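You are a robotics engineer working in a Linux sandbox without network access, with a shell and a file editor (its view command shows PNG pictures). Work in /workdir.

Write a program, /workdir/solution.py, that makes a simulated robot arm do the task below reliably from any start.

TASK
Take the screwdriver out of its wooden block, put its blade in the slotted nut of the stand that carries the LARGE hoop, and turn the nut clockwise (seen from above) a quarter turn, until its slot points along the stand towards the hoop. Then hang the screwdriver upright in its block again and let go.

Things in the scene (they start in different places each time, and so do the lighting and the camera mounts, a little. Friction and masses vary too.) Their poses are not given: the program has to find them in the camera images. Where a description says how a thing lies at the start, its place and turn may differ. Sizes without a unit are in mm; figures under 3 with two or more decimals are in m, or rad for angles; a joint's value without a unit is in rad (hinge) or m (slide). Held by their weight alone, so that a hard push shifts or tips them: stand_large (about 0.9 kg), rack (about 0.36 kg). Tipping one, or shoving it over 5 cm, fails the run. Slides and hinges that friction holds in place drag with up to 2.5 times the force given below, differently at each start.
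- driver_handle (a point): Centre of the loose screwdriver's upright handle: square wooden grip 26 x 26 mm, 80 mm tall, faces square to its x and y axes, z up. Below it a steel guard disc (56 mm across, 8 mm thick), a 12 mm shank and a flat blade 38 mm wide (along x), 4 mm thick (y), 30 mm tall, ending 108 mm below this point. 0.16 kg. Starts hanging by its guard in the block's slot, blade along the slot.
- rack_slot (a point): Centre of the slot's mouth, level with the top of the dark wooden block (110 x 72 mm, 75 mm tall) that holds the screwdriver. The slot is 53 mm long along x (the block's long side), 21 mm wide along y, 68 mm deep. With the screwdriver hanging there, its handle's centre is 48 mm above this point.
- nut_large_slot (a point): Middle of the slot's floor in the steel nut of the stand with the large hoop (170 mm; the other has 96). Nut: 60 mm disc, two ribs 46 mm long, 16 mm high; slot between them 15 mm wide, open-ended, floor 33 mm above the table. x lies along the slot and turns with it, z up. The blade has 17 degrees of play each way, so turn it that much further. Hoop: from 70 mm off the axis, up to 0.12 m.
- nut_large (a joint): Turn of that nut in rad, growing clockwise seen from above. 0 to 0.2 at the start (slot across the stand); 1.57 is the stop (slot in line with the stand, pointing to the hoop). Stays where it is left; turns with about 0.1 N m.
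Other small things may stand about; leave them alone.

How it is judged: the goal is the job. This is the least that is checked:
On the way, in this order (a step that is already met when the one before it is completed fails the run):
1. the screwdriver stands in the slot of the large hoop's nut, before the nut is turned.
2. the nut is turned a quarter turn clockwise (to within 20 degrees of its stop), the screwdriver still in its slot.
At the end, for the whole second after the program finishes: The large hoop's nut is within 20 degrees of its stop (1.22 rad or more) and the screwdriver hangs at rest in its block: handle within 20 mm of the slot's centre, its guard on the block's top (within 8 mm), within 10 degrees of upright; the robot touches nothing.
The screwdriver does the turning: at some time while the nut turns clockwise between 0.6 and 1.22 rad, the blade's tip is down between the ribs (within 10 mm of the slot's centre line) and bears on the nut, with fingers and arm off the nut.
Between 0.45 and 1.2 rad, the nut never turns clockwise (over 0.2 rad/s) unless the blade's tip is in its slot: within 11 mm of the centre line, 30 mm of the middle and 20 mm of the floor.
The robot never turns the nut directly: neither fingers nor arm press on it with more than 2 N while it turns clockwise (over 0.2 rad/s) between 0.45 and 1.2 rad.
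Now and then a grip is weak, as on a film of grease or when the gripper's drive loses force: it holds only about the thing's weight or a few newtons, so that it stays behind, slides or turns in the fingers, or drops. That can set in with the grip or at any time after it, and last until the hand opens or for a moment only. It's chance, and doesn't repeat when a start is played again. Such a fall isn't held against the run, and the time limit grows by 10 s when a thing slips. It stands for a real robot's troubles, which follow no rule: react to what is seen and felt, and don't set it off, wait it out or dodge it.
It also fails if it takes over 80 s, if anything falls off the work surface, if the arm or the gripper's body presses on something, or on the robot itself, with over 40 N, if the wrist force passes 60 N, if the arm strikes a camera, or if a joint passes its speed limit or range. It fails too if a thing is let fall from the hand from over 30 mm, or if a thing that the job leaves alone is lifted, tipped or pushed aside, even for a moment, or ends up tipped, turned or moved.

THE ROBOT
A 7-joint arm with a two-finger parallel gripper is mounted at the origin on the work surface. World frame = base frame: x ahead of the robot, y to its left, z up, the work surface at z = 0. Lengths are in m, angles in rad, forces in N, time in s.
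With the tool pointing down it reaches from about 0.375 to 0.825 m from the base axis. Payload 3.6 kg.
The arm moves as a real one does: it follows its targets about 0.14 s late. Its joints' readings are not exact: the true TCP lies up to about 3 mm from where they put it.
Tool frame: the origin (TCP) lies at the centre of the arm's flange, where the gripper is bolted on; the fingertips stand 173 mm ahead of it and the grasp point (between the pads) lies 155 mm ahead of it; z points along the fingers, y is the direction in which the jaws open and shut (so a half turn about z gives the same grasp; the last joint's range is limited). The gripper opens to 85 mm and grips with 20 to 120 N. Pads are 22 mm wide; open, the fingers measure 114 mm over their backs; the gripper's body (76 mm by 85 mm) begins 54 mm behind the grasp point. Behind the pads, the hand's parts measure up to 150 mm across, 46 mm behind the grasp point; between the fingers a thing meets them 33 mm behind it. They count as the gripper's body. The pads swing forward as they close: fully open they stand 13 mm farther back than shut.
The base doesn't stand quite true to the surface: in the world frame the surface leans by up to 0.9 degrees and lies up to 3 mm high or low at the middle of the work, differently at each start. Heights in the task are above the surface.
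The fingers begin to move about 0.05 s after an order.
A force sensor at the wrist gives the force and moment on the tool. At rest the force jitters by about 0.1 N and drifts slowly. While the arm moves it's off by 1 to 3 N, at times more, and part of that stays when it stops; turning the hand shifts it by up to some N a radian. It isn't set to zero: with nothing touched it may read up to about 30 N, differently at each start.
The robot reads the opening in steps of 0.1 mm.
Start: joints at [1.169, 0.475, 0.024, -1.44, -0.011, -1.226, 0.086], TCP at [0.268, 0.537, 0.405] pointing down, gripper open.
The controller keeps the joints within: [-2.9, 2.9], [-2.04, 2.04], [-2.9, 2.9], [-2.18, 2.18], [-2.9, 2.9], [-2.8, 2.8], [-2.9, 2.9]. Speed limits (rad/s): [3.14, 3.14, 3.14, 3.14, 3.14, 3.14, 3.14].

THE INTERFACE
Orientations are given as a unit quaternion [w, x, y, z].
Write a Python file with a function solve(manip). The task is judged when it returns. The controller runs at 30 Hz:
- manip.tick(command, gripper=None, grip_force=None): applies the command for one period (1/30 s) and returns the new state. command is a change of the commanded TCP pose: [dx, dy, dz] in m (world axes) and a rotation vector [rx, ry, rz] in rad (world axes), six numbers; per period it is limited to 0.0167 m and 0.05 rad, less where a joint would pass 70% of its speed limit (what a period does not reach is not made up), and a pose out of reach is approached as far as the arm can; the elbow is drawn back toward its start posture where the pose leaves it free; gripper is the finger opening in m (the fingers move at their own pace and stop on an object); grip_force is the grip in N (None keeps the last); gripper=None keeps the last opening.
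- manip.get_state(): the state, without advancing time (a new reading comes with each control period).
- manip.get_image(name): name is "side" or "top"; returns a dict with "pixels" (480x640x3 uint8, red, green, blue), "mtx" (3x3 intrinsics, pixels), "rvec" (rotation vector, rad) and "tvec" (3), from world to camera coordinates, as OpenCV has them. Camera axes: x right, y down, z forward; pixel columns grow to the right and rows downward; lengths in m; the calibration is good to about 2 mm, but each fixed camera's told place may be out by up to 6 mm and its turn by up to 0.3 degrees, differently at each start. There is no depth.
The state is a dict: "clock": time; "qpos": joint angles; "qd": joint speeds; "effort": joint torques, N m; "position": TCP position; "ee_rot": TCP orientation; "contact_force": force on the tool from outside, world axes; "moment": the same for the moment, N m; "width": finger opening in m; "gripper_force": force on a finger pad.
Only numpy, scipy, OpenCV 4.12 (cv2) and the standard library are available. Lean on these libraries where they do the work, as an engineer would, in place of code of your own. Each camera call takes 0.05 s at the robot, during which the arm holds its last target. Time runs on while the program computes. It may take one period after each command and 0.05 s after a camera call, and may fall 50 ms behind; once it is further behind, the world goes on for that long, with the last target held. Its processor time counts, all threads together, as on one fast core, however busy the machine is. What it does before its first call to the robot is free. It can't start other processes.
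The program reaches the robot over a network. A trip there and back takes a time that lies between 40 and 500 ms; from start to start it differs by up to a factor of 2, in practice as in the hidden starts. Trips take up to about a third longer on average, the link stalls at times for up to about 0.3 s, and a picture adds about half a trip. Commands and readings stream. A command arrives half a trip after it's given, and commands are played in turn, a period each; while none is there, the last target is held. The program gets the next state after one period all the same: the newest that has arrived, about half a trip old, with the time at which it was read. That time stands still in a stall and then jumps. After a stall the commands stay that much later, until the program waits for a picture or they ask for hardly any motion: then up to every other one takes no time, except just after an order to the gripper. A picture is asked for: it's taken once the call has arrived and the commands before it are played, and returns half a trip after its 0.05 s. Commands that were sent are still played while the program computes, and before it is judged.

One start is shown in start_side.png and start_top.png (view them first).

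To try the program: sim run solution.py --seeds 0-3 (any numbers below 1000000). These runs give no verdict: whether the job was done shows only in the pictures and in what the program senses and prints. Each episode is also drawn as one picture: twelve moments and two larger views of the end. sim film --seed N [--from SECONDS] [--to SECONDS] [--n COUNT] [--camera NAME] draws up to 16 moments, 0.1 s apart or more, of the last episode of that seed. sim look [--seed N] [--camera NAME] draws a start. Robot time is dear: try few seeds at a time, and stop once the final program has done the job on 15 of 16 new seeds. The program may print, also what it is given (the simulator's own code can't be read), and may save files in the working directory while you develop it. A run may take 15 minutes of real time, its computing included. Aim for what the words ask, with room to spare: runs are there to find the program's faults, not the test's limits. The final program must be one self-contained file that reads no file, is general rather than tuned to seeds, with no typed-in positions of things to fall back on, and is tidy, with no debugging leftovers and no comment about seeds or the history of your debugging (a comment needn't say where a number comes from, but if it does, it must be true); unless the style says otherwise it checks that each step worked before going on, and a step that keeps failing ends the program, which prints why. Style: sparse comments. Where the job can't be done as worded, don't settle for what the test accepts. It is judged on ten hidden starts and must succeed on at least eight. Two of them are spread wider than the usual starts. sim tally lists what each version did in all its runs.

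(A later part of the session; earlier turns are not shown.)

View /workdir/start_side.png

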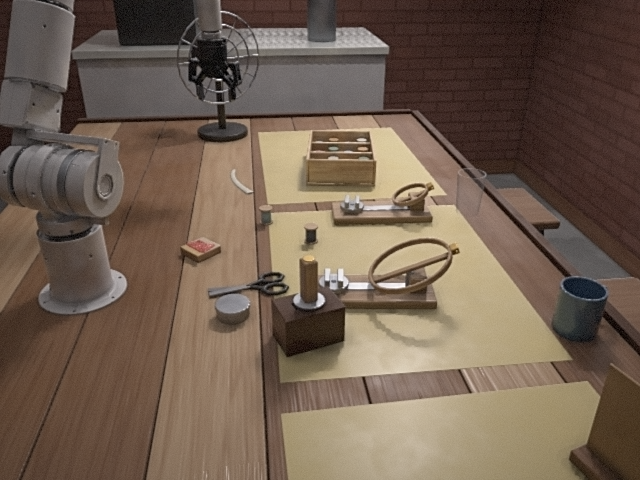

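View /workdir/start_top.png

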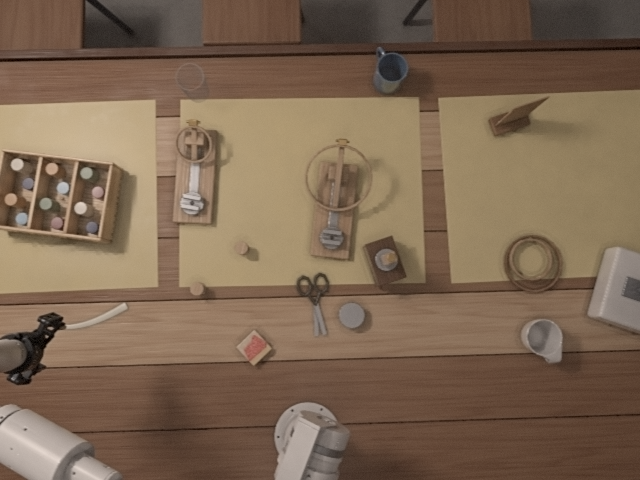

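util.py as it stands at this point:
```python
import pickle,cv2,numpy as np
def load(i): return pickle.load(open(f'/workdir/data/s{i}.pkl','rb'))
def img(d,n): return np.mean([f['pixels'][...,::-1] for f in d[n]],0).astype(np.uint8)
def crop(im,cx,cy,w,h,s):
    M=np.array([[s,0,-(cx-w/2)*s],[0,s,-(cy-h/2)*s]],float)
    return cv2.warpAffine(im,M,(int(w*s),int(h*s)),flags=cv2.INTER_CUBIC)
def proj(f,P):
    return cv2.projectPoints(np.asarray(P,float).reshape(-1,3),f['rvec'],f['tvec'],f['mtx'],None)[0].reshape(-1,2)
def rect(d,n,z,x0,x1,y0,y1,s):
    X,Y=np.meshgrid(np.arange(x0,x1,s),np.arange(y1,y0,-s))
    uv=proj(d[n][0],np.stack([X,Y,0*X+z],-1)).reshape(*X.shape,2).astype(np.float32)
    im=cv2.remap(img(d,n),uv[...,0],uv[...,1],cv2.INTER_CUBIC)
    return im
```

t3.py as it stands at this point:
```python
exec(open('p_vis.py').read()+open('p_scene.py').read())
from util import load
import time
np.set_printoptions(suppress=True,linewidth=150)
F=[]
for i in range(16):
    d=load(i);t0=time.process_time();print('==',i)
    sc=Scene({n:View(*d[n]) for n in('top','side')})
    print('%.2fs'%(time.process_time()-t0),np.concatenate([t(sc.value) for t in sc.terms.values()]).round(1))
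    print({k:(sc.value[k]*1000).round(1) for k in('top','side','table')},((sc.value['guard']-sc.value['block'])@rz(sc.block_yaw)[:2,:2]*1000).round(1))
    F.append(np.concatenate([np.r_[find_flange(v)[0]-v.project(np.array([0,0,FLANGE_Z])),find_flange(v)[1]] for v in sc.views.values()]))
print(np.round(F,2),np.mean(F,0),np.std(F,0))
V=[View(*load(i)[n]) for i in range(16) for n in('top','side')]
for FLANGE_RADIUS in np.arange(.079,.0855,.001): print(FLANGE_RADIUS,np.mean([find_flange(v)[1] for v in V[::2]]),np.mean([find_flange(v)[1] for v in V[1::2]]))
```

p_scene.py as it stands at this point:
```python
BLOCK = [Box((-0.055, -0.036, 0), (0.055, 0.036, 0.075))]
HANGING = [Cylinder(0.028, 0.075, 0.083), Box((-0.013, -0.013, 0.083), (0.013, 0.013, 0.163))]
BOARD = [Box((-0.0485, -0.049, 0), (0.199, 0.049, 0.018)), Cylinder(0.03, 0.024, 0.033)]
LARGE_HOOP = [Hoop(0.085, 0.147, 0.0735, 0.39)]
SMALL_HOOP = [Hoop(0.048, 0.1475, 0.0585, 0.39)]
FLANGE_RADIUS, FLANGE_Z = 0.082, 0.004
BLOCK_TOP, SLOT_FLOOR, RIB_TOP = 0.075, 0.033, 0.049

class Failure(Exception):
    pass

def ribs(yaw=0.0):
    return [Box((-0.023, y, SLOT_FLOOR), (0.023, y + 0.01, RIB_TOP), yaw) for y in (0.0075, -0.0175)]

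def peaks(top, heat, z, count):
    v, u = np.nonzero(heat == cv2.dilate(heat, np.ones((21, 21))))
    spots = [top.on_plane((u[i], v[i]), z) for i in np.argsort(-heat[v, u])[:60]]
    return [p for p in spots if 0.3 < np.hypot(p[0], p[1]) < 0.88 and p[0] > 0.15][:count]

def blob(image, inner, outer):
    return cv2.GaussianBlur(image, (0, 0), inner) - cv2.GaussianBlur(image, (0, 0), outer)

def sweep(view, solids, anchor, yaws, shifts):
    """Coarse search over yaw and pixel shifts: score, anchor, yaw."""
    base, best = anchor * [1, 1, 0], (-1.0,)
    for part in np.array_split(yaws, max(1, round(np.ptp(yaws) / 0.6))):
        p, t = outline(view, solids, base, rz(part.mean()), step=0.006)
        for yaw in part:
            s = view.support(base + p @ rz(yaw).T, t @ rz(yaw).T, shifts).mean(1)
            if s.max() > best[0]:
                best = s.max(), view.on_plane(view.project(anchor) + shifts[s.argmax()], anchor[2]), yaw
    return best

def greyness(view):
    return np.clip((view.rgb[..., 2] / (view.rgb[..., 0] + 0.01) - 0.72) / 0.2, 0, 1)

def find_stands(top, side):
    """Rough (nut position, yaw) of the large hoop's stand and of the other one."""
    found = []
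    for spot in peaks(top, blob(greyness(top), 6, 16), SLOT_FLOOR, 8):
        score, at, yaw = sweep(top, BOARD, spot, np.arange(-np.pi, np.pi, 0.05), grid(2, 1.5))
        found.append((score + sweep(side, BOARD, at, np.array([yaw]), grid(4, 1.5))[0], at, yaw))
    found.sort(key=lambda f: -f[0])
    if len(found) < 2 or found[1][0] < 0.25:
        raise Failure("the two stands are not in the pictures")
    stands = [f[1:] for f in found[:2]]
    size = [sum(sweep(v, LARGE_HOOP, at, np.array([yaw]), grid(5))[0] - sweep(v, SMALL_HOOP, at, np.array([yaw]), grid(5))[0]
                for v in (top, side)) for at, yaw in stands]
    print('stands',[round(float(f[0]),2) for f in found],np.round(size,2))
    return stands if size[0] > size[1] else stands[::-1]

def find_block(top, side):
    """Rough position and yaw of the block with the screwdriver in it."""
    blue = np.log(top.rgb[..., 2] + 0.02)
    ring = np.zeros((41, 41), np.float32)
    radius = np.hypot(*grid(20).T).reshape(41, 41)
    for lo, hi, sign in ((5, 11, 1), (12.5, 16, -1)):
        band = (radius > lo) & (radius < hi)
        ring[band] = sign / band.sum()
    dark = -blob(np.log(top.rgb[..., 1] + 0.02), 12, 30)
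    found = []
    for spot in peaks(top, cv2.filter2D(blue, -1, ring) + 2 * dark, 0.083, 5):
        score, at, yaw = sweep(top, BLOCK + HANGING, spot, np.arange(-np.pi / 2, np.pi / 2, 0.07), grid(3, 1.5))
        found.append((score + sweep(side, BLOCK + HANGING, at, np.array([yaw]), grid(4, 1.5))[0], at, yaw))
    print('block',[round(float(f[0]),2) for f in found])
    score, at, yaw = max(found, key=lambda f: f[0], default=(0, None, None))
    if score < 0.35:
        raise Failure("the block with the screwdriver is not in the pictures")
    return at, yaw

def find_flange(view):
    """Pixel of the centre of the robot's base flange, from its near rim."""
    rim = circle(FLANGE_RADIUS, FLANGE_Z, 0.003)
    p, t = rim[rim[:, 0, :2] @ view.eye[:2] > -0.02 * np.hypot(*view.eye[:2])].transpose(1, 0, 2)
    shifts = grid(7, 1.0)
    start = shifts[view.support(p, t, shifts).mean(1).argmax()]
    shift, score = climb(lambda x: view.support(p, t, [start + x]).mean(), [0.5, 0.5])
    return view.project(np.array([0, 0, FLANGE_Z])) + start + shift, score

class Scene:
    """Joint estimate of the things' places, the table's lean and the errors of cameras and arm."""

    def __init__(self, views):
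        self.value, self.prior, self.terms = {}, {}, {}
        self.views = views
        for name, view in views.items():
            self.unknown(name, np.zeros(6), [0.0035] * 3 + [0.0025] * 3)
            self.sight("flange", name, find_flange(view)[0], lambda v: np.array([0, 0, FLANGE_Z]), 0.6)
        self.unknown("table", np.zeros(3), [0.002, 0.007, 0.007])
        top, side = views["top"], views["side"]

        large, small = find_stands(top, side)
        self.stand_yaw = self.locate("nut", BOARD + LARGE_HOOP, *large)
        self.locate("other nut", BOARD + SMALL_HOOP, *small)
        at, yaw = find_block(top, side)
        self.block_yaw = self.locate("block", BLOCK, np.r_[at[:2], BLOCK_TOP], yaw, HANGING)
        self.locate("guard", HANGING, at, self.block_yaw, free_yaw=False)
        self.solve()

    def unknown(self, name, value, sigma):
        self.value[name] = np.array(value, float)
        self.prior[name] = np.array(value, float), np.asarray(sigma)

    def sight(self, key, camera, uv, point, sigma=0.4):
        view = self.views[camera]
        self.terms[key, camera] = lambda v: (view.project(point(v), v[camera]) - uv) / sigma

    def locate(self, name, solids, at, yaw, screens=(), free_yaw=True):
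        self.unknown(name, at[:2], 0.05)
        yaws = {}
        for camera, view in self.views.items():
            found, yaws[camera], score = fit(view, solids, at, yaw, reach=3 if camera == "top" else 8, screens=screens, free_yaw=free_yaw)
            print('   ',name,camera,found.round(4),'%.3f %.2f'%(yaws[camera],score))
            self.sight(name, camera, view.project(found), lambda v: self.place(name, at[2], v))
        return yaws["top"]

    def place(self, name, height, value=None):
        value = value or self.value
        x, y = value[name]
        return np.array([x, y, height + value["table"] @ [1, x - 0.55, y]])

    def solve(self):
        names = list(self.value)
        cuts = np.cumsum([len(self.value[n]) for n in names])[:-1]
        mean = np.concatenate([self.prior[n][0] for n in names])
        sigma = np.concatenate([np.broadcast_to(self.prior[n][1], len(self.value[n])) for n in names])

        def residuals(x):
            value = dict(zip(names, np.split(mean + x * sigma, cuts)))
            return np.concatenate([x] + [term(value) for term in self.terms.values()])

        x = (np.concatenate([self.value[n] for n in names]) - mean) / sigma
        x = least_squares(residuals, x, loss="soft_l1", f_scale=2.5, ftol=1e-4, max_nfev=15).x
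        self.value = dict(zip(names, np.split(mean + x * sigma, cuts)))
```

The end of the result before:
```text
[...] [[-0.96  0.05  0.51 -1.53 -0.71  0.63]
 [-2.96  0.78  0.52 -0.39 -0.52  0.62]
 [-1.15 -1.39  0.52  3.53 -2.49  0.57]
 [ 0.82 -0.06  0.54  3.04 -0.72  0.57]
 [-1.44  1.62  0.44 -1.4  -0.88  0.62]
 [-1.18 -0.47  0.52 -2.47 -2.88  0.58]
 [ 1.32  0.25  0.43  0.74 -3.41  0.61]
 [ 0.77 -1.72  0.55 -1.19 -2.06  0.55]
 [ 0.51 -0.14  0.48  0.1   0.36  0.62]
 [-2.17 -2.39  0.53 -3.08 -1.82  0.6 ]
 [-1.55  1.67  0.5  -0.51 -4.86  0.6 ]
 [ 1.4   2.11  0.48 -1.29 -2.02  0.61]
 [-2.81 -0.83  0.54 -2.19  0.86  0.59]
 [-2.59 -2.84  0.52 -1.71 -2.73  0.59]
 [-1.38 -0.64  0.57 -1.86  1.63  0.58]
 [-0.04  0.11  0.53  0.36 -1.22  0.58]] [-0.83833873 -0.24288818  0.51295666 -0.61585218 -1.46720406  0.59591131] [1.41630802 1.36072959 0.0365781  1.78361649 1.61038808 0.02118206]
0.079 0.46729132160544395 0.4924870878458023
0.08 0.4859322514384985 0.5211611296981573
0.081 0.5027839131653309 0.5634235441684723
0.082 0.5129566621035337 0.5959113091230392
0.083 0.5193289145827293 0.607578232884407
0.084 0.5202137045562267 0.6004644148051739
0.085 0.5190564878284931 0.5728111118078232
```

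```bash
cd /workdir; python3 - <<'E'
s=open('p_scene.py').read()
a=s.index('def find_stands');b=s.index('def find_block')
s=s[:a]+'''def find_stands(top, side):
    """Rough (nut position, yaw) of the large hoop's stand and of the other one."""
    stands, scores = [], []
    for spot in peaks(top, blob(greyness(top), 6, 16), SLOT_FLOOR, 7):
        stands.append(sweep(top, BOARD, spot, np.arange(-np.pi, np.pi, 0.05), grid(2, 1.5))[1:])
        at, yaw = stands[-1]
        seen = [sum(sweep(v, part, at, yaw + np.array([-0.02, 0.02]), grid(n))[0] for v, n in ((top, 2), (side, 6)))
                for part in (BOARD, ribs(np.pi / 2 - 0.1), LARGE_HOOP, SMALL_HOOP)]
        scores.append(seen[0] + seen[1] / 2 + np.array(seen[2:]))
    total, large, small = max((scores[i][0] + scores[j][1], i, j) for i, j in permutations(range(len(stands)), 2))
    print('stands',np.round(scores,2).tolist())
    if min(scores[large][0], scores[small][1]) < 0.8:
        raise Failure("the two stands are not in the pictures")
    return stands[large], stands[small]

'''+s[b:]
s=s.replace('0.082, 0.004','0.0835, 0.007')
open('p_scene.py','w').write(s)
s=open('p_vis.py').read()
open('p_vis.py','w').write('from itertools import permutations\n\n'+s)
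E
cat > t4.py <<'E'
exec(open('p_vis.py').read()+open('p_scene.py').read())
from util import *
ims=[]
for i in range(16):
    d=load(i);top,side=[View(*d[n]) for n in('top','side')]
    find_stands(top,side)
    at,yaw=find_block(top,side)
    g=fit(top,HANGING,at,yaw,free_yaw=False)[0];b,yaw,_=fit(top,BLOCK,np.r_[at[:2],.075],yaw,screens=HANGING)
    bs,ys,_=fit(side,BLOCK,b,yaw,reach=8,screens=HANGING)
    c=side.project(b+[0,0,.02]);w=150/np.linalg.norm(b-side.eye)*.7;k=400/w
    im=crop((side.rgb[...,::-1]*255).astype(np.uint8),*c,w+.01,w+.01,k)[:400,:400].copy()
    for m,pos in((BLOCK,bs),(HANGING,bs+g-b)):
        base=pos*[1,1,0];p,t=outline(side,m,base,rz(ys),HANGING)
        for u in (side.project(base+p@rz(ys).T)-c+w/2)*k: cv2.circle(im,tuple(u.round().astype(int)),0,(0,255,0),-1)
    ims.append(im)
cv2.imwrite('z.png',np.vstack([np.hstack(ims[i:i+4]) for i in (0,4,8,12)]))
E
python3 t4.py
```

View /workdir/z.png

```text
stands [[0.7099999785423279, 0.6399999856948853], [0.949999988079071, 1.7000000476837158], [1.6200000047683716, 1.1799999475479126], [0.25999999046325684, 0.3100000023841858], [0.3199999928474426, 0.3700000047683716], [0.17000000178813934, 0.1899999976158142], [0.5099999904632568, 0.6499999761581421]]
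block [0.62, 0.17, 0.2, 0.32, 0.16]
stands [[0.41999998688697815, 0.4099999964237213], [1.3799999952316284, 1.0], [0.949999988079071, 1.7699999809265137], [0.33000001311302185, 0.3700000047683716], [0.30000001192092896, 0.3799999952316284], [0.1899999976158142, 0.2199999988079071], [0.41999998688697815, 0.5199999809265137]]
block [0.16, 0.24, 0.14, 0.64, 0.22]
stands [[0.5799999833106995, 0.8399999737739563], [1.4900000095367432, 1.1100000143051147], [1.090000033378601, 1.8700000047683716], [0.10999999940395355, 0.12999999523162842], [0.12999999523162842, 0.20000000298023224], [0.6000000238418579, 0.7200000286102295], [0.3400000035762787, 0.3100000023841858]]
block [0.17, 0.1, 0.83, 0.17, 0.11]
stands [[0.5, 0.5299999713897705], [1.0, 1.690000057220459], [0.15000000596046448, 0.17000000178813934], [1.5499999523162842, 1.0399999618530273], [0.6299999952316284, 0.6499999761581421], [0.1599999964237213, 0.1599999964237213], [0.5199999809265137, 0.47999998927116394]]
block [0.21, 0.08, 0.18, 0.59, 0.16]
stands [[0.9100000262260437, 0.8899999856948853], [0.949999988079071, 1.7899999618530273], [1.2699999809265137, 0.9900000095367432], [0.2199999988079071, 0.3100000023841858], [0.30000001192092896, 0.4000000059604645], [0.2199999988079071, 0.2800000011920929], [0.18000000715255737, 0.18000000715255737]]
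block [0.64, 0.23, 0.12, 0.32, 0.13]
stands [[0.7099999785423279, 0.6899999976158142], [1.0399999618530273, 1.6200000047683716], [1.440000057220459, 1.0700000524520874], [0.33000001311302185, 0.3700000047683716], [0.44999998807907104, 0.5899999737739563], [0.1599999964237213, 0.18000000715255737], [0.23999999463558197, 0.33000001311302185]]
block [0.15, 0.62, 0.19, 0.23, 0.16]
stands [[0.7099999785423279, 0.7799999713897705], [0.25, 0.3400000035762787], [0.18000000715255737, 0.27000001072883606], [0.47999998927116394, 0.5799999833106995], [1.409999966621399, 0.9599999785423279], [0.28999999165534973, 0.3199999928474426], [0.8799999952316284, 1.409999966621399]]
block [0.22, 0.64, 0.15, 0.17, 0.13]
stands [[0.38999998569488525, 0.44999998807907104], [1.5199999809265137, 1.159999966621399], [0.10000000149011612, 0.15000000596046448], [1.0, 1.590000033378601], [0.14000000059604645, 0.20999999344348907], [0.5299999713897705, 0.6299999952316284], [0.5199999809265137, 0.4300000071525574]]
block [0.67, 0.21, 0.24, 0.09, 0.27]
stands [[0.44999998807907104, 0.47999998927116394], [0.8600000143051147, 1.5299999713897705], [1.340000033378601, 1.0299999713897705], [0.3100000023841858, 0.3700000047683716], [0.6200000047683716, 0.6800000071525574], [0.20999999344348907, 0.27000001072883606], [0.5, 0.3700000047683716]]
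block [0.63, 0.15, 0.17, 0.21, 0.2]
stands [[0.7699999809265137, 0.8799999952316284], [1.5, 1.0700000524520874], [0.9200000166893005, 1.6699999570846558], [0.30000001192092896, 0.3499999940395355], [0.38999998569488525, 0.4099999964237213], [0.14000000059604645, 0.1599999964237213], [0.41999998688697815, 0.49000000953674316]]
block [0.6, 0.18, 0.21, 0.17, 0.36]
stands [[0.4300000071525574, 0.5299999713897705], [0.8799999952316284, 1.5800000429153442], [1.4700000286102295, 1.0099999904632568], [0.28999999165534973, 0.36000001430511475], [0.6000000238418579, 0.49000000953674316], [0.1899999976158142, 0.20000000298023224], [0.550000011920929, 0.6100000143051147]]
block [0.13, 0.14, 0.13, 0.51, 0.15]
stands [[0.44999998807907104, 0.5], [0.9300000071525574, 1.7100000381469727], [0.25, 0.30000001192092896], [1.309999942779541, 0.9700000286102295], [0.30000001192092896, 0.33000001311302185], [0.2199999988079071, 0.2199999988079071], [0.550000011920929, 0.6000000238418579]]
block [0.2, 0.2, 0.57, 0.13, 0.21]
stands [[0.5099999904632568, 0.44999998807907104], [0.9100000262260437, 1.6100000143051147], [1.3200000524520874, 1.0], [0.25, 0.33000001311302185], [0.3100000023841858, 0.36000001430511475], [0.6000000238418579, 0.6100000143051147], [0.5199999809265137, 0.550000011920929]]
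block [0.61, 0.17, 0.31, 0.12, 0.15]
stands [[0.38999998569488525, 0.46000000834465027], [1.6200000047683716, 1.1799999475479126], [0.9599999785423279, 1.7000000476837158], [0.2199999988079071, 0.2800000011920929], [0.5, 0.4699999988079071], [0.6700000166893005, 0.6200000047683716], [0.38999998569488525, 0.4099999964237213]]
block [0.15, 0.54, 0.19, 0.12, 0.2]
stands [[0.5799999833106995, 0.6600000262260437], [1.590000033378601, 1.0099999904632568], [1.0, 1.5700000524520874], [0.20999999344348907, 0.27000001072883606], [0.5299999713897705, 0.5600000023841858], [0.6200000047683716, 0.5699999928474426], [0.3799999952316284, 0.4699999988079071]]
block [0.59, 0.1, 0.2, 0.14, 0.21]
stands [[0.5099999904632568, 0.5199999809265137], [1.340000033378601, 1.0], [1.0, 1.559999942779541], [0.12999999523162842, 0.18000000715255737], [0.2199999988079071, 0.2199999988079071], [0.47999998927116394, 0.3499999940395355], [0.4699999988079071, 0.49000000953674316]]
block [0.61, 0.18, 0.19, 0.1, 0.12]
```

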